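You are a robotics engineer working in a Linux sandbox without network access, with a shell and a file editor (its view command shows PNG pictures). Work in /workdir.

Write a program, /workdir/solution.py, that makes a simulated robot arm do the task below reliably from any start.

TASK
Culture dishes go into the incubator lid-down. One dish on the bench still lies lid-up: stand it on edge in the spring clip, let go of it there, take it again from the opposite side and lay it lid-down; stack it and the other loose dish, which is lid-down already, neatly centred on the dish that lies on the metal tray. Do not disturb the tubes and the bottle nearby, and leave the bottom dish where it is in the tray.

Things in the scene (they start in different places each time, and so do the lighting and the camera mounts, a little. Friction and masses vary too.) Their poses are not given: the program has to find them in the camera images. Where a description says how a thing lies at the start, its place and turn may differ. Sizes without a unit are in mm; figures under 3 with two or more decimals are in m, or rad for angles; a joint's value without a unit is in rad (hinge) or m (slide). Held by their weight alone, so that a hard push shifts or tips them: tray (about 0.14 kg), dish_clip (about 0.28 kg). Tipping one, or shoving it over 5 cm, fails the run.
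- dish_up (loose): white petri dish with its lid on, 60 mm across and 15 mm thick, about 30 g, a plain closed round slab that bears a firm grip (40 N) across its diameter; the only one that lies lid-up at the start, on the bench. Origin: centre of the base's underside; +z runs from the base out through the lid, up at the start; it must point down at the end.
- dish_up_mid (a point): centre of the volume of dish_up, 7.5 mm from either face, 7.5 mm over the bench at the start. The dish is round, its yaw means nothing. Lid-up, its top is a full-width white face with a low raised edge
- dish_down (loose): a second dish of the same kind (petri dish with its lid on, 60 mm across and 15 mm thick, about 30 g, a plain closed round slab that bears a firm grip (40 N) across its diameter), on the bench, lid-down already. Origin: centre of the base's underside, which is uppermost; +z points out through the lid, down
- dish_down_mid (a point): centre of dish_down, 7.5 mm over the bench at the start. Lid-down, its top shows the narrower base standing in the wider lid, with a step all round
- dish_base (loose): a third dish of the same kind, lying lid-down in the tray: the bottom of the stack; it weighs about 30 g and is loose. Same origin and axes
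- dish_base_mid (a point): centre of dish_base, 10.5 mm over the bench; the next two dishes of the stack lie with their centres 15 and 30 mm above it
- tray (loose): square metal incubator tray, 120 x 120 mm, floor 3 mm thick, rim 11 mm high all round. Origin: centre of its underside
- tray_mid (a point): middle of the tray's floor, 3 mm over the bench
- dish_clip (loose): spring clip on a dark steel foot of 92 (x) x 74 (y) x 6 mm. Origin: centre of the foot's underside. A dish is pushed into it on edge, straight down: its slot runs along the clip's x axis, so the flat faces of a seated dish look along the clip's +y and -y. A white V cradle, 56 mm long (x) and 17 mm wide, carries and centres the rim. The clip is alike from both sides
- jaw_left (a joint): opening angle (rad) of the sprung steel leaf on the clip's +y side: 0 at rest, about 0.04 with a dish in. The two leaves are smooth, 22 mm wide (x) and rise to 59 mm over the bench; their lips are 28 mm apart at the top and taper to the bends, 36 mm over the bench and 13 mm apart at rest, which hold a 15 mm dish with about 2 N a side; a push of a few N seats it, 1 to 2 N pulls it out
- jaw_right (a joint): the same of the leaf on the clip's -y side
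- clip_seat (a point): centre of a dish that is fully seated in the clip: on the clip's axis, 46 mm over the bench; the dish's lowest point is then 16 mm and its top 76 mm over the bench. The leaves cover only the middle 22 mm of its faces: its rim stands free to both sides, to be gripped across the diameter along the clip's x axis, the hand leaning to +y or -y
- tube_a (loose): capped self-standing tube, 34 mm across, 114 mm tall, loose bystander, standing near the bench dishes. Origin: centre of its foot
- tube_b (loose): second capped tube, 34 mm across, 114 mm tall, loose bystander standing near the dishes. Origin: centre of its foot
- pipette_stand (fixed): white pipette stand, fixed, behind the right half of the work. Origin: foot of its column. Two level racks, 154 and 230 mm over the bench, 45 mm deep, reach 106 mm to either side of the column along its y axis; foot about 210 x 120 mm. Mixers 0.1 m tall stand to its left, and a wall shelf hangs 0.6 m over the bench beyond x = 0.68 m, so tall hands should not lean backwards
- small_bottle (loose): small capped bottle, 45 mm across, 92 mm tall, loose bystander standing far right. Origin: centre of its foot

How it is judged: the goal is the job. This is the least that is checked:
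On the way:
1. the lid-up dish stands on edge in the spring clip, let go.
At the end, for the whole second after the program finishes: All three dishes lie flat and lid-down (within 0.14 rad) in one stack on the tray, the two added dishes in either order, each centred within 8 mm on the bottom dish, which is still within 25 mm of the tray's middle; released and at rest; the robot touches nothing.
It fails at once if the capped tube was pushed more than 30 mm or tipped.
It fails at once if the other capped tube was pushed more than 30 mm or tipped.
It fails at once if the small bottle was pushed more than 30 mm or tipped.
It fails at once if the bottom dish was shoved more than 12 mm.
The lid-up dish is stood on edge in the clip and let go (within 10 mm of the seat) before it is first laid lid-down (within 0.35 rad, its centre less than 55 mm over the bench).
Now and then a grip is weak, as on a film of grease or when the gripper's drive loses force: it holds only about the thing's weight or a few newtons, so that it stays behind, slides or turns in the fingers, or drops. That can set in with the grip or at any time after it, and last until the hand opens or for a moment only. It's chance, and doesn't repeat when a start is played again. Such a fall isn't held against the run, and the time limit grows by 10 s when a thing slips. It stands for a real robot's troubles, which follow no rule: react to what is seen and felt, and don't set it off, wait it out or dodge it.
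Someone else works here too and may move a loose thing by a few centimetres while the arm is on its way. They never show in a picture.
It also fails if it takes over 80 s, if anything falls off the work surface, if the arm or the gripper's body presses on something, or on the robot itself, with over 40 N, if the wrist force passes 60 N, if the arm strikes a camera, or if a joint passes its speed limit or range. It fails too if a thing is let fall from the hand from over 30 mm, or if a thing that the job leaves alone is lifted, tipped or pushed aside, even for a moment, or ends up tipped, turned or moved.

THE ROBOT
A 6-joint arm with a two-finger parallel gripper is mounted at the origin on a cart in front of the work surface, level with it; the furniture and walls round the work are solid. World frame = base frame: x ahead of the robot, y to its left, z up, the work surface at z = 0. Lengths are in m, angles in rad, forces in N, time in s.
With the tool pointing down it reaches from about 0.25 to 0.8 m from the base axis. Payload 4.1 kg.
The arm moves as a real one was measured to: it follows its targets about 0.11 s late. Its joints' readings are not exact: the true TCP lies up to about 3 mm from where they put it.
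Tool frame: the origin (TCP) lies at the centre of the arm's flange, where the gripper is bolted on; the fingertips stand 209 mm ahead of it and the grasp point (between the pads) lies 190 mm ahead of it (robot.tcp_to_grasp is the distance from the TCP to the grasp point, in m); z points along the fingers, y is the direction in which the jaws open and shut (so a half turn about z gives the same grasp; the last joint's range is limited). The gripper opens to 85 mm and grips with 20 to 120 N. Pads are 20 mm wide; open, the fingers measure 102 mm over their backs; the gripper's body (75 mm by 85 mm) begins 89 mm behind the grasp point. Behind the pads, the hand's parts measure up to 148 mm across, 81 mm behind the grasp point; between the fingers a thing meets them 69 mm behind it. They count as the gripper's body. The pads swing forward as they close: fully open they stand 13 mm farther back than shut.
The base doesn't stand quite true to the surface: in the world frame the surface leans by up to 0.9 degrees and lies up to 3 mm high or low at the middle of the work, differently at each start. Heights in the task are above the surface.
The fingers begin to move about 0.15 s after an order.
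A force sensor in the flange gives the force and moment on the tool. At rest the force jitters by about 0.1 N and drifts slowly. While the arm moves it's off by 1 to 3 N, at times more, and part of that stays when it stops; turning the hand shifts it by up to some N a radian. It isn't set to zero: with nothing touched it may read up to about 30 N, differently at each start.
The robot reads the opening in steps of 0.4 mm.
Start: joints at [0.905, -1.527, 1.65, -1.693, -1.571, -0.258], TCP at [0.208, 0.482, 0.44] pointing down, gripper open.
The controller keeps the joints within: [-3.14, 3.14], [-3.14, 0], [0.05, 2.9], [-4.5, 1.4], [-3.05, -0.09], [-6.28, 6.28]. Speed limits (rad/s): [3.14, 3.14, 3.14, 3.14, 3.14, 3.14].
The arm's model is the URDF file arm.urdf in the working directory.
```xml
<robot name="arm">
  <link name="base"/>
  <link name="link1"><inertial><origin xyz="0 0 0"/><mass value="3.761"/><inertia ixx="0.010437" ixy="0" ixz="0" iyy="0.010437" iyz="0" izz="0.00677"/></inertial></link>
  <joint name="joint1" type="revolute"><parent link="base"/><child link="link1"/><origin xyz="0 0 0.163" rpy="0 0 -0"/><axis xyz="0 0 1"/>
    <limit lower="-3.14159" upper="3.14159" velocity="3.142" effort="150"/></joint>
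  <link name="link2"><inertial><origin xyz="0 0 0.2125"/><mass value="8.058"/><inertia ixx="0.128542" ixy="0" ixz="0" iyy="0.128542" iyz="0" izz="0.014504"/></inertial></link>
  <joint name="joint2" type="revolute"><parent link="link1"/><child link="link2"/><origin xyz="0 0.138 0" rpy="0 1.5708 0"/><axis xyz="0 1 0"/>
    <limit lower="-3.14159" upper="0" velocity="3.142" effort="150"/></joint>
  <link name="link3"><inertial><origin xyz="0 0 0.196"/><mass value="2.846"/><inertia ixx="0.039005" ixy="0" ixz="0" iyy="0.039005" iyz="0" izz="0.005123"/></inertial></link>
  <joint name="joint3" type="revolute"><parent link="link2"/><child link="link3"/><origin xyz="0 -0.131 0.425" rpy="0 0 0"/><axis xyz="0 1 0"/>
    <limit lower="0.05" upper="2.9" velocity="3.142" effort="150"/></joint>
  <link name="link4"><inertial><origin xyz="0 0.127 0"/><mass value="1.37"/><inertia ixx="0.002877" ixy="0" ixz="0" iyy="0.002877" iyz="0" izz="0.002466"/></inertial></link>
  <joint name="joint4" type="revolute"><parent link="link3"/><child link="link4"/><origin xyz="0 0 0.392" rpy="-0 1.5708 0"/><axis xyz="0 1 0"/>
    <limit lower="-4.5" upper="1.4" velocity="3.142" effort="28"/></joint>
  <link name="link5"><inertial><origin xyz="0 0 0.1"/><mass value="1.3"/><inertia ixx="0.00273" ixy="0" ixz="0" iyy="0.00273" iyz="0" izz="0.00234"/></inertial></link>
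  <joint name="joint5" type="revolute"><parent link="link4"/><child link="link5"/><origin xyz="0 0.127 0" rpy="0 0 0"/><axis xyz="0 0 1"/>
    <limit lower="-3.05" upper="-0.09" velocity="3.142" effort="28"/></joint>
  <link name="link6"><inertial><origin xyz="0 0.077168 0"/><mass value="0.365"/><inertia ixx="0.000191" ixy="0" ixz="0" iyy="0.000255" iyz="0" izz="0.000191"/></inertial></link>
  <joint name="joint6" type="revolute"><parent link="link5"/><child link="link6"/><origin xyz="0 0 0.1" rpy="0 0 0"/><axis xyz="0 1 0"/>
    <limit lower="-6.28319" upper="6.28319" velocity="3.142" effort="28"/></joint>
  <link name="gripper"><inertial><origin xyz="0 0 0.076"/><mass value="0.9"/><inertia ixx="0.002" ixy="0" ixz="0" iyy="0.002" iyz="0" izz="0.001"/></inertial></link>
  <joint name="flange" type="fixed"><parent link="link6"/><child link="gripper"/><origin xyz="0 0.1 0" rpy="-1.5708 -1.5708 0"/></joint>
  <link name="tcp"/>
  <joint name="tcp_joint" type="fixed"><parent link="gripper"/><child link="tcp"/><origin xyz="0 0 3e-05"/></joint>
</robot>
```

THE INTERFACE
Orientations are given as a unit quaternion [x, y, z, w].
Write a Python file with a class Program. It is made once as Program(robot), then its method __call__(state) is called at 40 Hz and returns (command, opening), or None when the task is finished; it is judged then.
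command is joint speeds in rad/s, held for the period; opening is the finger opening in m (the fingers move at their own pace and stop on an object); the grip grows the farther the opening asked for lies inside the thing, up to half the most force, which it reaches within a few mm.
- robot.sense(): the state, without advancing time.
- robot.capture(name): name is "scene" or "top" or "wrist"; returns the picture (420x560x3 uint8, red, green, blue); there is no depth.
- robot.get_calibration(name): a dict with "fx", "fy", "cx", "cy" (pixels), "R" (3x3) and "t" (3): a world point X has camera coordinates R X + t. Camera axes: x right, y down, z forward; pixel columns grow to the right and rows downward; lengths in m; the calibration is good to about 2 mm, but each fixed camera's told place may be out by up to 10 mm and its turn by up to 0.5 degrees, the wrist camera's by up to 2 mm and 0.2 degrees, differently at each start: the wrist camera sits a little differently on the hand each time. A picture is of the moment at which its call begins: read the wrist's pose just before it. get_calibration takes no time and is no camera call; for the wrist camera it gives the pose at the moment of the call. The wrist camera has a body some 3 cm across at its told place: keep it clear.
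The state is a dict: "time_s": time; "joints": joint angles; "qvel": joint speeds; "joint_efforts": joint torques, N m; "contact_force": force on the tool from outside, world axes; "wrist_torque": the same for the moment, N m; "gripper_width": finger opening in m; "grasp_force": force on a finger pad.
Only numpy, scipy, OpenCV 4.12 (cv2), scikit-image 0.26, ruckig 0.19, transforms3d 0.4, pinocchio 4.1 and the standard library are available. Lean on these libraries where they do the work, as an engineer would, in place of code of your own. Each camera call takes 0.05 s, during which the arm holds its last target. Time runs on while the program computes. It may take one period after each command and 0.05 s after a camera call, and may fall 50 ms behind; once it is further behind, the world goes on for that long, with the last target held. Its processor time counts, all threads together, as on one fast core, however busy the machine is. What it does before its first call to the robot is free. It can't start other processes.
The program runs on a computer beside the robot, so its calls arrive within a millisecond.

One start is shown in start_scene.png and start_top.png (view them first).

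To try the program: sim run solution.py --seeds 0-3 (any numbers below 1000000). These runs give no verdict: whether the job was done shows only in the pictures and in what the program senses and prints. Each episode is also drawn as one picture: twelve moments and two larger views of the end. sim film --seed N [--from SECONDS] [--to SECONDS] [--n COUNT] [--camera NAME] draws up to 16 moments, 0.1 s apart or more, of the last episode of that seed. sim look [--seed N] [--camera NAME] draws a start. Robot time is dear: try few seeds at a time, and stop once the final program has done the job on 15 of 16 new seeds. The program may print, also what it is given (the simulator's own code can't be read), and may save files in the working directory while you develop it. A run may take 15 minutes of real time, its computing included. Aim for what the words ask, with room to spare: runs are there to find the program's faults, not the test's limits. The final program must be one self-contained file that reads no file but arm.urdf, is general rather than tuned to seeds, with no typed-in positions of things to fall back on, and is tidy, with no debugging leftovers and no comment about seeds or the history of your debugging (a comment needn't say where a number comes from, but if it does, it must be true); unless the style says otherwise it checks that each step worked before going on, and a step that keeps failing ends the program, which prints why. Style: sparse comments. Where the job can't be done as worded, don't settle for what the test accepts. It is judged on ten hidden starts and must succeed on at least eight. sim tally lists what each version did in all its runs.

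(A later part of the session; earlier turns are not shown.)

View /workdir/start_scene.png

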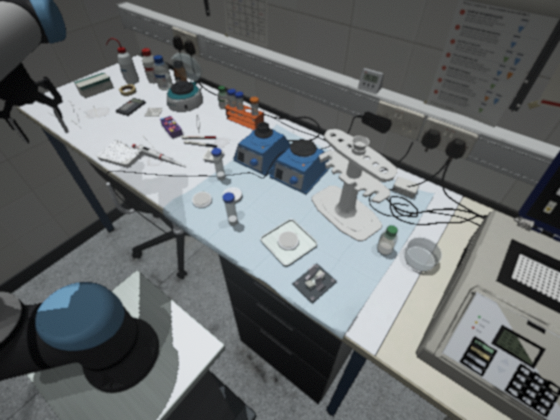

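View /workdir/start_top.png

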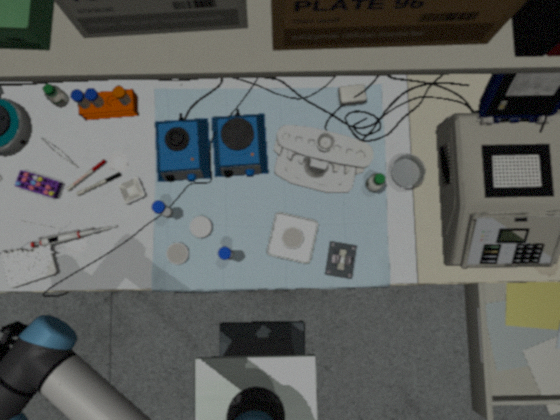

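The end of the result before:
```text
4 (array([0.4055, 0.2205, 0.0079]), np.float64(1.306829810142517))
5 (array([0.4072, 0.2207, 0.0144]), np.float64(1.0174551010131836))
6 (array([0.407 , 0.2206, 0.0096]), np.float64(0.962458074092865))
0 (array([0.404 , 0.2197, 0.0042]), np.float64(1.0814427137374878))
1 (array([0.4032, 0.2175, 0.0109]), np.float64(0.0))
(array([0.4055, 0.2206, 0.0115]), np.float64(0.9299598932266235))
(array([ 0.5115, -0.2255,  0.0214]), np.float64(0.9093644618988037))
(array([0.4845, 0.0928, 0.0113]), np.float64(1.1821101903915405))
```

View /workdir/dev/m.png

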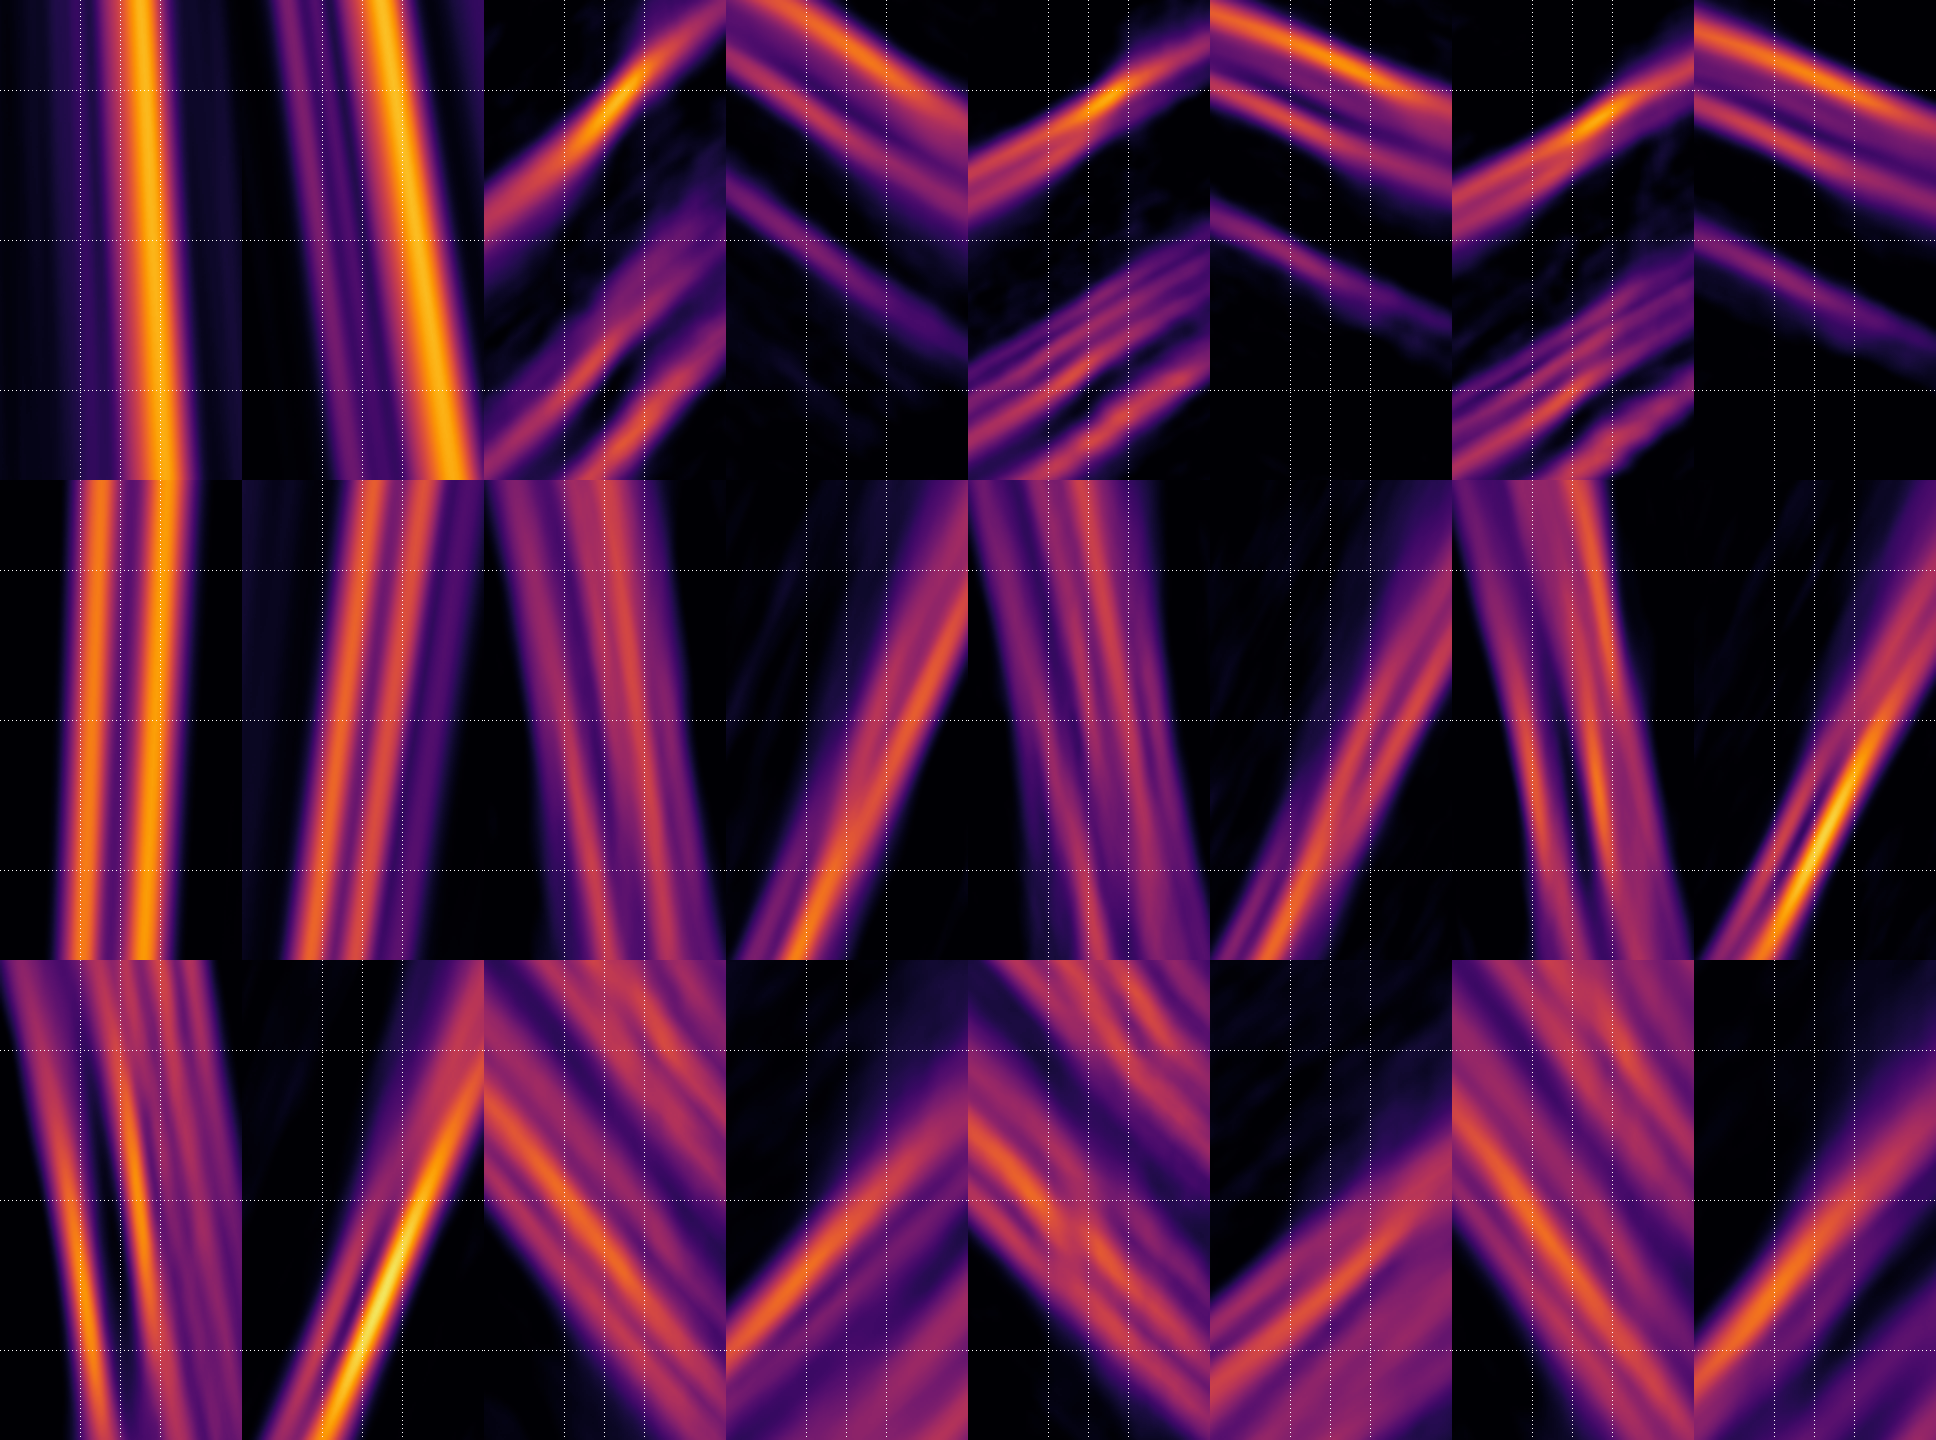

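```bash
cd /workdir; cat > solution.py <<'E'
"""Turn the lid-up dish over in the spring clip and stack both loose dishes on the one in the tray."""
import itertools
from collections import Counter, deque
from dataclasses import dataclass

import cv2
import numpy as np
import pinocchio as pin
import ruckig
from scipy import fft, interpolate, optimize

cv2.setNumThreads(1)

DT = 0.025
UP = np.array([0.0, 0.0, 1.0])
DISH_R, DISH_H, SEAT_Z = 0.030, 0.015, 0.046
WORK_LO, WORK_HI = np.array([0.30, -0.40]), np.array([0.64, 0.34])  # the stretch of bench that is searched

GRASP, TIP_WIDE, TIP_AJAR, TIP_HOLDING = 0.19, 0.196, 0.1994, 0.204  # from the flange
PAD_HALF, PAD_CLEARANCE = 0.010, 0.0025
WIDE, AJAR, SQUEEZE = 0.085, 0.076, 0.0568
FIRM_FORCE, BUMP_FORCE = 15, 25
CAMERA = np.array([0.072, 0.015, 0.02 - GRASP])
SIGHT = np.array([-0.06, 0, 0.998])  # a line of sight that passes clear of the fingers

JOINT_LO = np.array([-3.1, -3.1, 0.1, -4.45, -3.0, -6.2])
JOINT_HI = np.array([3.1, -0.05, 2.8, 1.35, -0.14, 6.2])
MAX_JOINT_SPEED, CREEP = 2.4, 0.008
MAX_TILT = np.radians(60)
ALL_YAWS = np.radians(np.arange(-270, 271, 10))
ROOM = 0.025
SEEN = 0.45
CENTRED = 0.004


# ---- Vision: edge models are matched against wrist pictures ----

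def edge_field(image):
    """Edge direction per pixel as a double-angle vector, nearly independent of contrast."""
    mix = np.float32([[0.33, 0.34, 0.33], [1.2, 0, -1.2]])
    planes = cv2.GaussianBlur(cv2.transform(np.float32(image), mix), (0, 0), 0.8)
    gx, gy = (cv2.Scharr(planes, -1, *d, scale=1 / 32) for d in ((1, 0), (0, 1)))
    xx, yy, xy = (p[..., 0] + p[..., 1] for p in (gx * gx, gy * gy, gx * gy))
    size = np.sqrt(xx + yy) + 1e-6
    gain = 1 / (size * (cv2.GaussianBlur(size, (0, 0), 2.0) + 1.0))
    return cv2.merge([(xx - yy) * gain, 2 * xy * gain])


class View:
    def __init__(self, image, calibration, hand):
        self.image, self.hand = image, hand
        self.focal = np.array([calibration["fx"], calibration["fy"]])
        self.centre = np.array([calibration["cx"], calibration["cy"]])
        self.R = np.array(calibration["R"])
        self.eye = -self.R.T @ calibration["t"]
        self.field = edge_field(image)

    def pixels(self, points):
        cam = (points - self.eye) @ self.R.T
        return np.float32(cam[..., :2] / np.maximum(cam[..., 2:], 1e-3) * self.focal + self.centre)

    def colours(self, points):
        return cv2.remap(self.image, self.pixels(points), None, cv2.INTER_LINEAR)

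    def on_level(self, pixel, z):
        ray = self.R.T @ np.append((pixel - self.centre) / self.focal, 1)
        return self.eye + ray * (z - self.eye[2]) / ray[2]

    def match(self, points, tangents):
        """How well each row of model edge points lies along the picture's edges."""
        at = self.pixels(points)
        step = self.pixels(points + 1e-3 * tangents) - at
        dx, dy = step[..., 0], step[..., 1]
        f = cv2.remap(self.field, at, None, cv2.INTER_LINEAR)
        return ((f[..., 0] * (dy * dy - dx * dx) - 2 * f[..., 1] * dx * dy) / (dx * dx + dy * dy + 1e-9)).mean(-1)


def unit(v):
    return v / (np.linalg.norm(v, axis=-1, keepdims=True) + 1e-12)


def apart(a, b):
    return np.hypot(a[0] - b[0], a[1] - b[1])


def segment(a, b, count):
    return np.hstack([np.linspace(a, b, count), np.tile(unit(np.subtract(b, a)), (count, 1))])


def arc(centre, radius, count, half_span=np.pi, middle=0.0):
    a = middle + half_span * ((2 * np.arange(count) + 1) / count - 1)
    c, s = np.cos(a), np.sin(a)
    return np.column_stack([np.add(centre, radius * np.column_stack([c, s, 0 * a])), -s, c, 0 * a])


def rectangle(x, y, z, corner, count):
    return np.vstack([segment((corner - x, s * y, z), (x - corner, s * y, z), count) for s in (-1, 1)]
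                     + [segment((s * x, corner - y, z), (s * x, y - corner, z), count) for s in (-1, 1)])


def rims(*arcs):
    return np.vstack([arc((0, 0, z / 1000), r / 1000, *rest) for r, z, *rest in arcs])


# Edge models are rows of (point, tangent). In a dish's, z is out of the face seen and x towards the camera.
CLIP_FOOT = rectangle(0.046, 0.037, 0.006, 0.004, 16)
CLIP_EDGES = np.vstack([CLIP_FOOT] + [arc((x, y, 0.008), r, 8) for x in (-0.037, 0.037)
                                      for y in (-0.028, 0.028) for r in (0.0018, 0.0038)])
TRAY_EDGES = rectangle(0.059, 0.059, 0.011, 0.012, 20)
DISH_OUTLINE = rims((28.5, 7.5, 120))
LID_SIDE = rims((29.3, 6.9, 32, 1.57), (29.7, 7.4, 32, 1.57, np.pi), (28.2, -7.3, 16, 1.1))
BASE_SIDE = rims((26.4, 7.2, 40), (28.3, 7.5, 16, 1.1, np.pi), (30, 2, 12, 1.57), (30, -7.3, 12, 1.1))


def dish_match(views, centres, normals):
    normals = np.broadcast_to(normals, centres.shape)
    total = 0
    for view in views:
        sight = view.eye - centres
        lid_seen = (sight * normals).sum(-1) > 0
        z = np.where(lid_seen[:, None], normals, -normals)
        y = unit(np.cross(z, sight))
        axes = np.stack([np.cross(y, z), y, z], 1)
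        model = np.where(lid_seen[:, None, None], LID_SIDE, BASE_SIDE)
        total += view.match(centres[:, None] + model[..., :3] @ axes, model[..., 3:] @ axes)
    return total / len(views)


def yaw_axes(yaw):
    c, s, o = np.cos(yaw), np.sin(yaw), np.zeros_like(yaw)
    return np.stack([c, s, o, -s, c, o, o, o, o + 1], -1).reshape(*np.shape(yaw), 3, 3)


def upright_match(views, model, poses):
    axes = yaw_axes(poses[:, 3])
    return np.mean([v.match(poses[:, None, :3] + model[:, :3] @ axes, model[:, 3:] @ axes) for v in views], 0)


def best_fit(score, guess, span, step):
    """Maximise a batched score within about guess +- span: a grid, then a simplex from its best node."""
    step = np.array(step, float)
    counts = np.rint(np.array(span) / step)
    grid = np.array(list(itertools.product(*(np.arange(-n, n + 1) for n in counts))))
    values = np.concatenate([score(guess + part * step) for part in np.array_split(grid, len(grid) // 500 + 1)])
    start, bound = grid[values.argmax()], np.where(counts > 0, counts + 0.7, 0)
    result = optimize.minimize(
        lambda u: -score((guess + u.clip(-bound, bound) * step)[None])[0], start, method="Nelder-Mead",
        options=dict(initial_simplex=start + 0.6 * np.eye(len(step) + 1, len(step)), xatol=0.05, fatol=0.002, maxfev=120))
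    return guess + result.x.clip(-bound, bound) * step, -result.fun


def sweep(views, model, yaws, z, count, around=None):
    """The best places (x, y, z, yaw) of a level outline, in the work area or around a point."""
    cell = 0.002
    bounds = (WORK_LO, WORK_HI) if around is None else (around[:2] - 0.13, around[:2] + 0.13)
    axes = [np.arange(lo, hi, cell) for lo, hi in zip(*bounds)]
    plane = np.stack(np.meshgrid(*axes, z + model[0, 2], indexing="ij"), -1)[:, :, 0]
    shape = [fft.next_fast_len(n + int(0.06 / cell)) for n in plane.shape[:2]]
    spectra = [fft.fft2(edge_field(v.colours(plane)).view(np.complex64)[..., 0], shape) for v in views]
    maps = []
    for yaw in yaws:
        at = (model[:, 0] + 1j * model[:, 1]) * np.exp(1j * yaw) / cell
        kernel = np.zeros(shape, np.complex64)
        np.add.at(kernel, (np.rint(at.real).astype(int), np.rint(at.imag).astype(int)),
                  ((model[:, 3] - 1j * model[:, 4]) * np.exp(-1j * yaw)) ** 2)
        kernel = fft.fft2(kernel).conj()
        maps.append(np.max([fft.ifft2(s * kernel).real for s in spectra], 0)[:plane.shape[0], :plane.shape[1]])
    best, which = np.max(maps, 0), np.argmax(maps, 0)
    places = []
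    for _ in range(count):
        i = np.unravel_index(best.argmax(), best.shape)
        places.append(np.array([*plane[i][:2], z, yaws[which[i]]]))
        best[np.linalg.norm(plane - plane[i], axis=-1) < 0.02] = -np.inf
    return places


def mount_error(view, width):
    """How far the camera sits from its told place on the hand, from where the open pads appear."""
    model = np.vstack([segment((x0, y, z0), (x1, y, TIP_WIDE), 16) for y in (-width / 2, width / 2)
                       for x0, z0, x1 in ((-PAD_HALF, TIP_WIDE, PAD_HALF), (PAD_HALF, 0.165, PAD_HALF),
                                          (-PAD_HALF, 0.165, -PAD_HALF))])
    R, origin = view.hand.rotation, view.hand.translation
    return best_fit(lambda e: view.match((model[:, :3] - e[:, None]) @ R.T + origin, model[:, 3:] @ R.T),
                    np.zeros(3), [0.003] * 3, [0.0006, 0.0006, 0.0015])[0]


def showing(views, centre, radius):
    """The views that show most of a level circle, neither cut off nor behind the black gripper."""
    ring = arc(centre[:3], radius, 24)[None, :, :3]
    shares = [(v.colours(ring).max(-1) > 22).mean() for v in views]
    return [v for v, share in zip(views, shares) if share >= max(shares) - 0.1]


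def fit_dish(views, guess, normal, span, height_span):
    return best_fit(lambda p: dish_match(views, p, normal), guess[:3], [span, span, height_span], [0.001, 0.001, 0.0015])


def warmth(views, centre):
    """Red over blue in a flat dish's upper face: a base is beige, a lid white."""
    face = np.stack([arc(centre[:3] + DISH_H / 2 * UP, r, 24)[:, :3] for r in (0.008, 0.014, 0.02)])
    red, _, blue = np.float32([v.colours(face) for v in views]).T
    return np.median((red - blue) / (red + blue + 1))


def fit_upright(views, model, guess, height_span=0.006):
    return best_fit(lambda p: upright_match(views, model, p), guess,
                    [0.003, 0.003, height_span, 0.05], [0.001, 0.001, 0.003, 0.025])


def find_clip(views, known=None):
    guess = sweep(views, CLIP_FOOT, np.radians(np.arange(-90, 90, 5)), 0.0 if known is None else known[2], 1, known)[0]
    clip, quality = fit_upright(showing(views, guess, 0.065), CLIP_EDGES, guess)
    if quality < SEEN:
        raise Setback("the clip was not found")
    return clip


def find_tray(views, z, around=None):
    guess = sweep(views, TRAY_EDGES, np.radians(np.arange(-45, 45, 3)), z, 1, around)[0]
    return fit_upright(showing(views, guess, 0.075), TRAY_EDGES, guess, 0)[0]


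def find_posts(view):
    """Tubes and bottle, by their coloured caps: ((x, y, radius, height), how much of the cap shows)."""
    hsv = cv2.cvtColor(cv2.GaussianBlur(view.image, (0, 0), 1.0), cv2.COLOR_RGB2HSV)
    posts = []
    for hues, saturation, cap, radius, height in (((107, 125), 130, 0.0175, 0.018, 0.114),
                                                  ((50, 85), 80, 0.015, 0.024, 0.092)):
        mask = cv2.inRange(hsv, (hues[0], saturation, 22), (hues[1], 255, 255))
        mask = cv2.morphologyEx(mask, cv2.MORPH_OPEN, np.ones((5, 5), np.uint8))
        for outline in cv2.findContours(mask, cv2.RETR_EXTERNAL, cv2.CHAIN_APPROX_NONE)[0]:
            level = np.float32([view.on_level(p, height - 0.005)[:2] for p in cv2.convexHull(outline)[:, 0]])
            centre, size = cv2.minEnclosingCircle(level)
            share = cv2.contourArea(level) / (np.pi * max(size, cap) ** 2)
            if size < 1.5 * cap and share > 0.35:
                posts.append((np.array([*centre, radius, height]), share))
    return posts


# ---- Geometry: a hand pose is (x, y, z, yaw, tilt) of the grasp point ----
# The jaws' axis stays level; positive tilt lowers the camera's side of the hand.

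def rotation(yaw, tilt):
    c, s, ct, st = np.cos(yaw), np.sin(yaw), np.cos(tilt), np.sin(tilt)
    return np.array([[c * ct, s, -c * st], [s * ct, -c, -s * st], [-st, 0 * s, -ct]])


def pose_at(point, offset, yaw, tilt):
    """The hand pose that puts a hand-fixed offset from the grasp point at a world point."""
    return np.array([*(point[:3] - rotation(yaw, tilt) @ offset), yaw, tilt])


def raised(pose, dz):
    return pose + [0, 0, dz, 0, 0]


def lid_normal(yaw, angle):
    """Lid direction of a dish turned from lid-up by angle about the jaws' axis."""
    return np.stack([np.cos(yaw) * np.sin(angle), np.sin(yaw) * np.sin(angle), np.cos(angle)], -1)


def grip_offset(tilt):
    """Dish centre from the grasp point, for a grip whose pads just clear the dish's underside at this tilt."""
    tip = np.array([0.8 * PAD_HALF * np.sin(2 * tilt), 0, TIP_HOLDING - GRASP])
    rise = DISH_H / 2 - PAD_CLEARANCE - abs((PAD_HALF - abs(tip[0])) * np.sin(tilt))
    return tip + rise * rotation(0, tilt)[2]


def near_angle(angle, reference, period=2 * np.pi):
    return angle + period * np.round((reference - angle) / period)


# Spheres (x, y, z, radius) in the tool frame round the fingers, body, wrist and camera, and round a held dish.
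HAND = np.array([(x, s * 0.043, z, 0.008) for x in (-0.005, 0.005) for s in (-1, 1) for z in (0.194, 0.18, 0.166)]
                + [(0, s * y, z, r) for s in (-1, 1) for y, z, r in
                   ((0.048, 0.15, 0.017), (0.055, 0.13, 0.02), (0.055, 0.109, 0.022), (0.028, 0.125, 0.024))]
                + [(0, 0, z, 0.047) for z in (0.085, 0.06, 0.03, 0, -0.035)]
                + [(0, 0, -0.07, 0.055), (0, 0, -0.11, 0.06), (0.072, 0.015, 0.02, 0.022)])
LADEN_HAND = np.vstack([HAND, (0, 0, 0.198, 0.031)])


def gap(centres, radii, cylinders):
    """Least distance between spheres and upright cylinders (x, y, radius, height)."""
    aside = np.linalg.norm(centres[..., None, :2] - cylinders[:, :2], axis=-1) - cylinders[:, 2]
    above = centres[..., None, 2] - cylinders[:, 3]
    return (np.hypot(aside.clip(0), above.clip(0)) - radii[:, None]).min()


def fence(pose, outline):
    """Thin cylinders along a low outline."""
    return [(x, y, 0.004, z) for x, y, z in pose[:3] + outline[:, :3] @ yaw_axes(pose[3])]


class Arm:
    def __init__(self):
        self.model = pin.buildModelFromUrdf("arm.urdf")
        self.data = self.model.createData()
        self.tcp = self.model.getFrameId("tcp")

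    def flange(self, q):
        pin.framesForwardKinematics(self.model, self.data, q)
        return self.data.oMf[self.tcp].copy()

    def wrist(self, q):
        self.flange(q)
        return np.array([self.data.oMi[j].translation for j in (4, 5)])

    def pose(self, q, near_yaw):
        hand = self.flange(q)
        R = hand.rotation
        return np.array([*hand.act(GRASP * UP), near_angle(np.arctan2(R[0, 1], -R[1, 1]), near_yaw),
                         np.arctan2(-R[2, 0], -R[2, 2])])

    def solve(self, pose, q=None):
        """Joints for a hand pose, from q or else elbow-up; None if out of reach."""
        if q is None:
            pan = np.arctan2(pose[1], pose[0]) - 0.3
            q = np.array([pan, -1.4, 2.0, -2.1, -1.57, pan - pose[3]])
        R = rotation(*pose[3:])
        goal = pin.SE3(R, pose[:3] - GRASP * R[:, 2])
        for _ in range(40):
            error = pin.log6(self.flange(q).actInv(goal)).vector
            if np.abs(error).max() < 1e-5:
                return q if ((JOINT_LO < q) & (q < JOINT_HI)).all() else None
            dq = np.linalg.solve(pin.computeFrameJacobian(self.model, self.data, q, self.tcp), error)
            q = q + dq * min(1, 0.3 / np.abs(dq).max())
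        return None


def timed_line(delta, speed):
    """Offsets along a straight move, one per period."""
    length, turn = (max(np.linalg.norm(part), 1e-6) for part in (delta[:3], delta[3:]))
    limits = ruckig.InputParameter(1)
    limits.current_position, limits.target_position = [0.0], [1.0]
    limits.max_velocity = [min(speed / length, 2.0 / turn)]
    limits.max_acceleration = [min(1.2 / length, 5.0 / turn)]
    limits.max_jerk = [min(10.0 / length, 40.0 / turn)]
    profile = ruckig.Trajectory(1)
    ruckig.Ruckig(1).calculate(limits, profile)
    times = np.arange(1, np.ceil(profile.duration / DT) + 1) * DT
    return np.outer([profile.at_time(min(t, profile.duration))[0][0] for t in times], delta)


def timed_path(start, waypoints, speed):
    """Poses through the waypoints, each leg starting shortly before the last has ended."""
    path = start[None].copy()
    for goal in waypoints:
        if np.abs(goal - path[-1]).max() > 1e-4:
            leg = timed_line(goal - path[-1], speed)
            overlap = min(6, len(path) // 3, len(leg) // 3)
            path = np.vstack([path, np.tile(path[-1], (len(leg) - overlap, 1))])
            path[-len(leg):] += leg
    return path


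# ---- The job ----

class Setback(Exception):
    """A step did not work; the program takes stock and tries again."""


@dataclass(eq=False)
class Dish:
    centre: np.ndarray
    lid: np.ndarray


@dataclass
class Grip:
    offset: np.ndarray  # dish centre from the grasp point, in tool axes
    lid_up_tilt: float  # the hand's tilt at which the lid faces up
    for_clip: bool


class Program:
    """Each step is a generator of joint targets, one per period."""

    def __init__(self, robot):
        self.robot, self.arm = robot, Arm()
        self.steps = self.run()
        self.state = self.q = self.pose = self.mount_error = None
        self.forces = deque(maxlen=4)
        self.opening, self.grip = WIDE, None
        self.posts, self.loose, self.stack = [], [], []
        self.clip = self.tray = self.lid_warmth = self.free_spot = None
        self.lid_in_clip = None  # lid direction of the dish that stands in the clip
        self.was_in_clip = False

    def __call__(self, state):
        self.state = state
        self.forces.append(np.array(state["contact_force"]))
        q = next(self.steps, None)
        if q is None:
            return None
        speeds, self.q = (q - self.q) / DT, q
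        return speeds, self.opening

    def log(self, *a):
        pass

    # Moving

    def wait(self, seconds, until=lambda: False):
        for _ in range(round(seconds / DT)):
            if until():
                break
            yield self.q

    def settle(self):
        yield from self.wait(0.5, lambda: np.abs(self.state["joints"] - self.q).max() < 0.001)

    def move(self, *waypoints, speed=0.45, touch=None):
        """Follow the waypoints. With touch, stop at that upward force and return whether it came."""
        poses = timed_path(self.pose, waypoints, speed)
        if len(poses) == 1:
            return False
        joints = [self.q]
        for pose in poses[1:]:
            joints.append(self.arm.solve(pose, joints[-1]))
            if joints[-1] is None:
                raise Setback("a pose is out of reach")
        stretch = max(1, np.abs(np.diff(joints, axis=0)).max() / (MAX_JOINT_SPEED * DT))
        track = interpolate.interp1d(np.linspace(0, 1, len(joints)), np.hstack([joints, poses]), axis=0)
        rows = list(track(np.linspace(0, 1, int(np.ceil((len(joints) - 1) * stretch)) + 1)[1:]))
        unloaded = np.mean(self.forces, 0)
        for row in rows + rows[-1:] * (5 if touch else 0):
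            self.pose = row[6:]
            yield row[:6]
            load = self.forces[-1] - unloaded
            if touch and load[2] > touch:
                yield from self.halt()
                return True
            if np.linalg.norm(load) > BUMP_FORCE:
                yield from self.halt()
                raise Setback("the hand bumped into something")
            self.check_hold()
        return False

    def halt(self):
        """Pull the target back to where the lagging arm is."""
        here, most = np.array(self.state["joints"]), MAX_JOINT_SPEED * DT
        self.pose = self.arm.pose(here, self.pose[3])
        while np.abs(here - self.q).max() > 1e-9:
            yield self.q + (here - self.q).clip(-most, most)

    def lower(self, goal, speed):
        if (yield from self.move(goal, speed=speed, touch=10)):
            raise Setback("something is in the way below the hand")

    def check_hold(self):
        if self.grip and self.state["gripper_width"] < SQUEEZE + 0.001 and self.state["grasp_force"] < 2:
            self.grip = None
            raise Setback("the dish slipped out of the hand")

    def grasp(self, grip):
        for _ in range(2):
            self.opening = SQUEEZE
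            yield from self.wait(0.8, lambda: self.state["grasp_force"] > FIRM_FORCE)
            yield from self.wait(0.15)
            self.log("grasp", self.state["gripper_width"], self.state["grasp_force"])
            if self.state["gripper_width"] < 2 * DISH_R + 0.002 and self.state["grasp_force"] > FIRM_FORCE:
                self.grip = grip
                return
            yield from self.release()
        raise Setback("the fingers did not get hold of the dish")

    def release(self):
        self.grip, self.opening = None, AJAR
        yield from self.wait(1.0, lambda: self.state["gripper_width"] > AJAR - 0.003)

    # Planning

    def seat(self):
        return self.clip[:3] + SEAT_Z * UP

    def obstacles(self, target=None):
        """Upright cylinders to keep clear of, but for the low thing at target."""
        low = [(*c[:2], DISH_R, c[2] + DISH_H / 2) for c in [d.centre for d in self.loose] + self.stack[-1:]]
        low.append((*self.clip[:2], 0.032, self.clip[2] + (0.06 if self.lid_in_clip is None else 0.078)))
        return np.array([p for p, _ in self.posts] + [c for c in low if target is None or apart(c, target) > 0.02])

    def clearance(self, poses, cylinders):
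        """Room to the cylinders, and to the back of the work area, over these poses."""
        poses, spheres = np.atleast_2d(poses), LADEN_HAND if self.grip else HAND
        centres = poses[:, None, :3] + (spheres[:, :3] - GRASP * UP) @ rotation(poses[:, 3], poses[:, 4]).T
        return gap(centres, spheres[:, 3], cylinders), (WORK_HI[0] - centres[..., 0] - spheres[:, 3]).min()

    def comfort(self, pose, target):
        """Room round a working pose, capped where more is of no use; negative if it cannot be taken."""
        cylinders = self.obstacles(target)
        things, back = self.clearance(pose, cylinders)
        q = self.arm.solve(pose) if things > 0 and abs(pose[4]) < MAX_TILT else None
        if q is None:
            return -1
        wrist = self.arm.wrist(q)
        rims_below = fence(self.tray, rectangle(0.057, 0.057, 0.011, 0, 12)) + fence(self.clip, rectangle(0.043, 0.034, 0.006, 0, 8))
        rim = gap(pose[:3] + (HAND[:, :3] - GRASP * UP) @ rotation(*pose[3:]).T, HAND[:, 3], np.array(rims_below))
        return min(ROOM, things, 4 * rim + 0.008, gap(wrist, np.full(2, 0.065), cylinders),
                   np.hypot(*wrist[0, :2]) - 0.22, 0.01 + 0.5 * back)

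    def choose(self, poses, target, penalty=lambda pose: 0):
        """The roomiest of the poses, with little turning on the way there."""
        comforts = [self.comfort(p, target) for p in poses]
        merits = [c - 0.002 * abs(p[3] - self.pose[3]) - penalty(p) if c > 0.002 else -np.inf
                  for p, c in zip(poses, comforts)]
        best = int(np.argmax(merits))
        self.log("choose", np.degrees(poses[best][3:]), "comfort", comforts[best], self.clearance(poses[best], self.obstacles(target)))
        if merits[best] == -np.inf:
            raise Setback("there is no room for the hand")
        return poses[best]

    def clip_yaws(self):
        return [yaw for yaw in self.clip[3] + np.pi * np.arange(-2.5, 3) if abs(yaw) < ALL_YAWS[-1]]

    def travel(self, goal):
        """Go up, across and down, no higher than the things on the way ask for."""
        cylinders, options = self.obstacles(), []
        for z in min(self.pose[2], goal[2]) + np.arange(0, 0.16, 0.015):
            start, end = (raised(p, max(0, z - p[2])) for p in (self.pose, goal))
            back_at_ends = min(self.clearance([start, end], cylinders)[1], 0.03)
            for pull in (0, 0.06):
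                way = [start, (start + end) / 2 - [pull, 0, 0, 0, 0], end] if pull else [start, end]
                things, back = self.clearance(np.vstack([np.linspace(a, b, 25) for a, b in zip(way, way[1:])]), cylinders)
                options.append((min(things, ROOM) + 0.5 * min(back - back_at_ends, 0) - 0.03 * z - 0.04 * pull, way))
        yield from self.move(*max(options, key=lambda o: o[0])[1], goal)

    # Looking

    def capture(self):
        yield from self.settle()
        self.check_hold()
        hand = self.arm.flange(np.array(self.robot.sense()["joints"]))
        calibration = self.robot.get_calibration("wrist")
        view = View(self.robot.capture("wrist"), calibration, hand)
        if self.mount_error is None:
            self.mount_error = mount_error(view, self.state["gripper_width"])
        view.eye += hand.rotation @ self.mount_error
        return view

    def note_posts(self, view):
        for post, share in find_posts(view):
            same = [i for i, (p, _) in enumerate(self.posts) if p[3] == post[3] and apart(p, post) < 0.05]
            if not same:
                self.posts.append((post, share))
            elif share > min(self.posts[same[0]][1], 0.8):
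                self.posts[same[0]] = (post, share)

    def look_at(self, point, yaw):
        """A picture from straight above the point."""
        for distance in np.arange(0.26, 0.36, 0.02):
            pose = pose_at(point, CAMERA + distance * SIGHT, yaw, 0.0)
            if self.clearance(pose, self.obstacles())[0] > ROOM:
                break
        yield from self.travel(pose)
        view = yield from self.capture()
        self.note_posts(view)
        return view

    def relocate(self, view, dish):
        """A flat dish's centre in a view from above, even if it has been moved a little."""
        fits = [fit_dish([view], place, dish.lid, 0.003, 0)
                for place in sweep([view], DISH_OUTLINE, [0], dish.centre[2], 2, dish.centre)]
        self.log("relocate", dish.centre, fits, warmth([view], fits[0][0]))
        fits = [(q - 5 * apart(c, dish.centre), c) for c, q in fits if q > SEEN and apart(c, dish.centre) < 0.055]
        if not fits:
            raise Setback("a dish is no longer where it lay")
        return max(fits, key=lambda f: f[0])[1]

    def sight_dishes(self, views, levels):
        """(centre, warmth) of the flat dishes at these heights, the clearest first."""
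        fits = []
        for z in levels:
            for place in sweep(views, DISH_OUTLINE, [0], z, 5):
                if all(apart(place, post) > 0.035 for post, _ in self.posts):
                    seen = showing(views, place, DISH_R)
                    fits += [fit_dish(seen, place, lid, 0.003, 0.006) for lid in (UP, -UP)]
        found = []
        self.log("sighted", sorted(fits, key=lambda f: -f[1])[:8])
        for centre, quality in sorted(fits, key=lambda f: -f[1]):
            if quality > SEEN and all(apart(centre, c) > 0.012 for c, _ in found):
                found.append((centre, warmth(showing(views, centre, DISH_R), centre)))
        return found

    def survey(self):
        """Sweep the camera over the work area and find everything anew."""
        views = []
        yaw = np.pi / 2 * (1 if self.pose[3] > 0 else -1)
        stations = np.linspace(WORK_HI[1] - 0.13, WORK_LO[1] + 0.13, 4)
        for y in sorted(stations, reverse=bool(self.pose[1] > stations.mean())):
            pose = pose_at(np.array([(WORK_LO[0] + WORK_HI[0]) / 2, y, 0]), CAMERA + 0.42 * SIGHT, yaw, 0.0)
            yield from self.move(raised(self.pose, max(0, 0.19 - self.pose[2])), pose)
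            views.append((yield from self.capture()))
            self.note_posts(views[-1])
        self.clip = find_clip(views)
        tray = find_tray(views, self.clip[2])
        sighted = self.sight_dishes(views, self.clip[2] + np.array([0.009, 0.024, 0.039] if self.stack else [0.009]))
        if self.lid_warmth is None:
            if len(sighted) < 3:
                raise Setback("not all three dishes were found")
            sighted = sighted[:3]
            self.lid_warmth = np.mean(sorted(w for _, w in sighted)[:2])
        dishes = []
        for centre, tint in sighted:
            lid = UP if tint < self.lid_warmth else -UP
            dishes.append(Dish(fit_dish(showing(views, centre, DISH_R), centre, lid, 0.003, 0.006)[0], lid))
        self.log("survey", self.clip, tray, dishes, [w for _, w in sighted], self.posts)
        if not self.stack:
            self.stack = [d.centre for d in dishes if apart(d.centre, tray) < 0.035][:1]
            if not self.stack:
                raise Setback("the dish in the tray was not found")
        elif apart(tray, self.tray) > 0.006:
            self.stack = [c + [*(tray - self.tray)[:2], 0] for c in self.stack]
        self.tray = tray
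        missing = 3 - len(self.stack) - bool(self.grip)
        self.loose = [d for d in dishes if apart(d.centre, self.stack[-1]) > 0.012
                      or d.centre[2] > self.stack[-1][2] + DISH_H / 2][:missing]
        if len(self.loose) == missing:
            self.lid_in_clip = None
        elif self.lid_in_clip is None:
            raise Setback("a dish is missing")

    def measure_grip(self, view):
        """Find the dish between the fingers; return whether it has slid or turned there."""
        grip, (yaw, tilt) = self.grip, self.pose[3:]
        along = unit(grip.offset - CAMERA) * [1, 0, 1]
        axes = np.array([np.cross([0, 1, 0], along), along])

        def score(p):
            centres = view.hand.translation + (GRASP * UP + grip.offset + p[:, :2] @ axes) @ view.hand.rotation.T
            return dish_match([view], centres, lid_normal(yaw, tilt - grip.lid_up_tilt - p[:, 2]))

        fit, quality = best_fit(score, np.zeros(3), [0.003, 0.002, 0], [0.001, 0.002, 0.05])
        loose_fit, loose_quality = best_fit(score, np.zeros(3), [0.018, 0.015, 0.8], [0.001, 0.003, 0.07])
        self.log("in hand", fit, quality, loose_fit, loose_quality)
        shifted = loose_quality > 1.2 * quality
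        fit = loose_fit if shifted else fit
        self.grip = Grip(grip.offset + fit[:2] @ axes, grip.lid_up_tilt + fit[2], grip.for_clip)
        return shifted

    # Steps

    def pick(self, dish):
        for_clip = dish.lid[2] > 0 or (len(self.stack) == 2 and not self.was_in_clip)
        tilts = np.radians([45, 37, 53, -45] if for_clip else [0, 25, -25])

        def penalty(pose):
            onward = min(abs(pose[3] - yaw) for yaw in self.clip_yaws()) if for_clip else 0
            return 0.003 * onward + (0 if pose[4] == tilts[0] else 0.008)

        def plan():
            return self.choose([pose_at(dish.centre, grip_offset(tilt), yaw, tilt) for tilt in tilts for yaw in ALL_YAWS],
                               dish.centre, penalty)

        self.opening = AJAR
        pose = plan()
        for _ in range(3):
            above = yield from self.look_at(dish.centre, pose[3])
            known, dish.centre = dish.centre, self.relocate(above, dish)
            if apart(known, dish.centre) > 0.005 or self.comfort(pose, dish.centre) < 0.002:
                pose = plan()
                continue
            offset = grip_offset(pose[4])
            yield from self.travel(raised(pose_at(dish.centre, offset, *pose[3:]), 0.035))
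            close = yield from self.capture()
            centre, _ = fit_dish([above, close], dish.centre, dish.lid, 0.002, 0.0045)
            self.log("hover", centre, _, dish_match([close], centre[None], dish.lid))
            if dish_match([close], centre[None], dish.lid)[0] > SEEN:
                break
        else:
            raise Setback("the dish could not be located closely")
        pose = pose_at(centre, offset, *pose[3:])
        if apart(centre, self.tray) > 0.085:
            # Feel for the bench with the open fingertips, which swing forward as they close.
            yield from self.lower(pose, 0.05)
            if not (yield from self.move(raised(pose, -0.016), speed=CREEP, touch=4)):
                raise Setback("the bench was not felt")
            rise = PAD_CLEARANCE + (TIP_HOLDING - TIP_AJAR) * np.cos(pose[4])
            centre[2] += self.pose[2] + rise - pose[2]
            self.log("touch", self.pose[2] + rise - pose[2], centre)
            yield from self.move(raised(self.pose, rise))
            self.free_spot = centre
        else:
            yield from self.lower(raised(pose, 0.002), 0.02)
        yield from self.grasp(Grip(offset, pose[4] + (0 if dish.lid[2] > 0 else np.pi), for_clip))
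        self.loose.remove(dish)
        self.measure_grip((yield from self.capture()))
        yield from self.move(raised(self.pose, 0.025), speed=0.1)

    def deliver(self):
        """Take the held dish onward; if it has turned too far in the fingers, to where it can be taken anew."""
        if not self.grip.for_clip and abs(self.flat_tilt(np.pi)) < MAX_TILT:
            yield from self.add_to_stack()
        elif abs(self.edge_tilt()) < MAX_TILT:
            yield from self.insert()
        else:
            yield from self.set_aside()

    def flat_tilt(self, lid_angle):
        return near_angle(self.grip.lid_up_tilt + lid_angle, 0)

    def edge_tilt(self):
        return near_angle(self.grip.lid_up_tilt + np.pi / 2, 0, np.pi)

    def look_at_clip(self, yaw):
        for _ in range(3):
            view = yield from self.look_at(self.clip[:3], yaw)
            known, self.clip = self.clip, find_clip([view], self.clip)
            self.log("clip", known, self.clip)
            if apart(known, self.clip) < 0.008:
                return view
        raise Setback("the clip does not stay in place")

    def retake_poses(self, centre, lid):
        """Grips on a dish in the clip from its base's side, the camera under or over the hand."""
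        poses = []
        for yaw in self.clip_yaws():
            side = -np.sign(lid @ lid_normal(yaw, np.pi / 2))
            poses += [pose_at(centre, grip_offset(side * (lean - np.pi / 2)), yaw, side * lean) for lean in np.radians([45, 37])]
        return poses

    def insert(self):
        def poses():
            return [pose_at(self.seat(), self.grip.offset, yaw, self.edge_tilt()) for yaw in self.clip_yaws()]

        def lid(pose):
            return lid_normal(pose[3], pose[4] - self.grip.lid_up_tilt)

        def cramped_retake(pose):
            return ROOM - max(self.comfort(p, self.seat()) for p in self.retake_poses(self.seat(), lid(pose)))

        yaw = self.choose(poses(), self.seat(), cramped_retake)[3]
        self.measure_grip((yield from self.look_at_clip(yaw)))
        if abs(self.edge_tilt()) > MAX_TILT:
            return
        pose = self.choose(poses(), self.seat(), cramped_retake)
        yield from self.travel(raised(pose, 0.055))
        close = yield from self.capture()
        self.log("clip2", upright_match([close], CLIP_EDGES, self.clip[None]), fit_upright([close], CLIP_EDGES, self.clip, 0))
        if self.measure_grip(close):
            return
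        self.lid_in_clip = lid(pose)
        pose = pose_at(self.seat(), self.grip.offset, *pose[3:])
        yield from self.move(raised(pose, 0.05))
        yield from self.press_home(pose)

    def press_home(self, seated):
        yield from self.lower(raised(seated, 0.006), 0.035)
        t = yield from self.move(raised(seated, -0.005), speed=CREEP, touch=6)
        self.log("seated", t, self.pose[2] - seated[2])
        yield from self.release()
        yield from self.move(raised(self.pose, 0.05))

    def retake(self):
        def plan():
            return self.choose(self.retake_poses(self.seat(), self.lid_in_clip), self.seat(),
                               lambda pose: 0.02 * abs(abs(pose[4]) - np.pi / 4))

        self.opening = AJAR
        above = yield from self.look_at_clip(plan()[3])
        pose = plan()
        side = np.sign(pose[4])
        lid = lid_normal(pose[3], -side * np.pi / 2)
        yield from self.travel(raised(pose, 0.04))
        close = yield from self.capture()
        centre, quality = best_fit(lambda p: dish_match([above, close], p, lid), self.seat() + 0.011 * UP,
                                   [0.003, 0.003, 0.016], [0.001] * 3)
        self.log("in clip", centre - self.seat(), quality, dish_match([close], centre[None], lid), upright_match([close], CLIP_EDGES, self.clip[None]))
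        if quality < 0.8 * SEEN:
            raise Setback("no dish is seen in the clip")
        proud = centre[2] - self.seat()[2]
        seated = proud < 0.006
        self.was_in_clip |= seated
        yield from self.lower(pose if seated else raised(pose, proud), 0.06)
        flat_tilt = pose[4] - side * np.pi / 2
        yield from self.grasp(Grip(grip_offset(flat_tilt), flat_tilt + np.pi, False))
        if seated:
            yield from self.move(raised(self.pose, 0.055), speed=0.1)
        else:
            yield from self.press_home(pose)

    def lay(self, pose):
        """Lower the held dish until it rests, let go and return where its centre is."""
        yield from self.lower(raised(pose, 0.006), 0.04)
        t = yield from self.move(raised(pose, -0.007), speed=CREEP, touch=3.5)
        self.log("placed", t, self.pose[2] - pose[2])
        centre = self.pose[:3] + rotation(*self.pose[3:]) @ self.grip.offset
        yield from self.release()
        yield from self.move(raised(self.pose, 0.03))
        return centre

    def set_aside(self):
        tilt = near_angle(self.grip.lid_up_tilt, 0, np.pi)
        pose = self.choose([pose_at(self.free_spot, self.grip.offset, yaw, tilt) for yaw in ALL_YAWS], self.free_spot)
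        yield from self.travel(raised(pose, 0.025))
        yield from self.lay(pose)
        yield from self.survey()

    def add_to_stack(self):
        def target():
            return np.array([*self.stack[0][:2], self.stack[-1][2] + DISH_H])

        def plan():
            return self.choose([pose_at(target(), self.grip.offset, yaw, self.flat_tilt(np.pi)) for yaw in ALL_YAWS], target())

        self.lid_in_clip = None if self.state["grasp_force"] > 2 else self.lid_in_clip
        above = yield from self.look_at(self.stack[-1], plan()[3])
        shift = self.relocate(above, Dish(self.stack[-1], -UP)) - self.stack[-1]
        self.stack = [centre + shift for centre in self.stack]
        self.tray = find_tray([above], self.tray[2], self.tray)
        self.measure_grip(above)
        if abs(self.flat_tilt(np.pi)) > MAX_TILT or np.linalg.norm(shift) > 0.008:
            return
        pose = plan()
        yield from self.travel(raised(pose, 0.025))
        close = yield from self.capture()
        self.log("tray2", upright_match([above], TRAY_EDGES, self.tray[None]), upright_match([close], TRAY_EDGES, self.tray[None]), fit_upright([close], TRAY_EDGES, self.tray, 0.003), self.tray)
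        if self.measure_grip(close):
            return
        dish = Dish((yield from self.lay(pose_at(target(), self.grip.offset, *pose[3:]))), -UP)
        self.loose.append(dish)
        view = yield from self.look_at(dish.centre, self.pose[3])
        dish.centre = self.relocate(view, dish)
        self.log("after", dish.centre - target())

    def on_stack(self, dish):
        return (dish.lid[2] < -0.99 and apart(dish.centre, self.stack[0]) < CENTRED
                and abs(dish.centre[2] - self.stack[-1][2] - DISH_H) < DISH_H / 2)

    def next_step(self):
        if self.grip:
            yield from self.deliver()
        elif self.lid_in_clip is not None:
            yield from self.retake()
        else:
            dish = min(self.loose, key=lambda d: (apart(d.centre, self.stack[0]) > 2 * DISH_R, d.lid[2]))
            if self.on_stack(dish):
                self.loose.remove(dish)
                self.stack.append(dish.centre)
            else:
                yield from self.pick(dish)

    def run(self):
        self.q = np.array(self.state["joints"])
        self.pose = self.arm.pose(self.q, 0.0)
        setbacks, surveyed = Counter(), False
        for _ in range(30):
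            try:
                if not surveyed:
                    yield from self.survey()
                    surveyed = True
                yield from self.next_step()
            except Setback as setback:
                reason, surveyed = str(setback), False
                setbacks[reason] += 1
                self.log("SETBACK", reason)
                print(f"{self.state['time_s']:.1f} s: {reason}")
                if setbacks[reason] == 4:
                    print(f"Giving up: {reason}, again and again.")
                    return
                if not self.grip and self.opening == SQUEEZE:
                    yield from self.release()
            if len(self.stack) == 3:
                print("All three dishes are stacked lid-down.")
                return
        print("Giving up: the steps do not lead to a centred stack.")
E
dev/go.sh 0 1 5
```

```text
seed 0: ran (2.9 s)
  peaks (forces smoothed over 0.04 s; joint_speed as a share of its limit): {'wrist_N': 1.5, 'joint_speed': 0.46}
seed 0 drawn, picture: /workdir/pics/film_13_0.png
Traceback (most recent call last):
  File "/workdir/dev/dev.py", line 881, in __call__
    try: r=super().__call__(st)
           ~~~~~~~~~~~~~~~~^^^^
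  File "/workdir/dev/dev.py", line 392, in __call__
    q = next(self.steps, None)
  File "/workdir/dev/dev.py", line 849, in run
    yield from self.survey()
  File "/workdir/dev/dev.py", line 592, in survey
    views.append((yield from self.capture()))
                  ^^^^^^^^^^^^^^^^^^^^^^^^^
  File "/workdir/dev/dev.py", line 878, in capture
    s.views.append(dict(image=v.image,R=v.R,eye=v.eye.copy(),focal=v.focal,centre=v.centre,T=v.hand.homogeneous,t=s.state['time_s'],pose=s.pose.copy(),grip=s.grip and (s.grip.offset.copy(),s.grip.lid_up_tilt),clip=s.clip,top=s.top))
                                                                                                                                                                                                                                 ^^^^^
AttributeError: 'Program' object has no attribute 'top'

seed 1: ran (3.19 s, 0.29 s of it while the program computed)
  peaks (forces smoothed over 0.04 s; joint_speed as a share of its limit): {'wrist_N': 1.51, 'joint_speed': 0.46}
seed 1 drawn, picture: /workdir/pics/film_14_1.png
Traceback (most recent call last):
  File "/workdir/dev/dev.py", line 881, in __call__
    try: r=super().__call__(st)
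           ~~~~~~~~~~~~~~~~^^^^
  File "/workdir/dev/dev.py", line 392, in __call__
    q = next(self.steps, None)
  File "/workdir/dev/dev.py", line 849, in run
    yield from self.survey()
  File "/workdir/dev/dev.py", line 592, in survey
    views.append((yield from self.capture()))
                  ^^^^^^^^^^^^^^^^^^^^^^^^^
  File "/workdir/dev/dev.py", line 878, in capture
    s.views.append(dict(image=v.image,R=v.R,eye=v.eye.copy(),focal=v.focal,centre=v.centre,T=v.hand.homogeneous,t=s.state['time_s'],pose=s.pose.copy(),grip=s.grip and (s.grip.offset.copy(),s.grip.lid_up_tilt),clip=s.clip,top=s.top))
                                                                                                                                                                                                                                 ^^^^^
AttributeError: 'Program' object has no attribute 'top'

seed 5: ran (2.9 s)
  peaks (forces smoothed over 0.04 s; joint_speed as a share of its limit): {'wrist_N': 1.51, 'joint_speed': 0.46}
seed 5 drawn, picture: /workdir/pics/film_15_5.png
Traceback (most recent call last):
  File "/workdir/dev/dev.py", line 881, in __call__
    try: r=super().__call__(st)
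           ~~~~~~~~~~~~~~~~^^^^
  File "/workdir/dev/dev.py", line 392, in __call__
    q = next(self.steps, None)
  File "/workdir/dev/dev.py", line 849, in run
    yield from self.survey()
  File "/workdir/dev/dev.py", line 592, in survey
    views.append((yield from self.capture()))
                  ^^^^^^^^^^^^^^^^^^^^^^^^^
  File "/workdir/dev/dev.py", line 878, in capture
    s.views.append(dict(image=v.image,R=v.R,eye=v.eye.copy(),focal=v.focal,centre=v.centre,T=v.hand.homogeneous,t=s.state['time_s'],pose=s.pose.copy(),grip=s.grip and (s.grip.offset.copy(),s.grip.lid_up_tilt),clip=s.clip,top=s.top))
                                                                                                                                                                                                                                 ^^^^^
AttributeError: 'Program' object has no attribute 'top'
```

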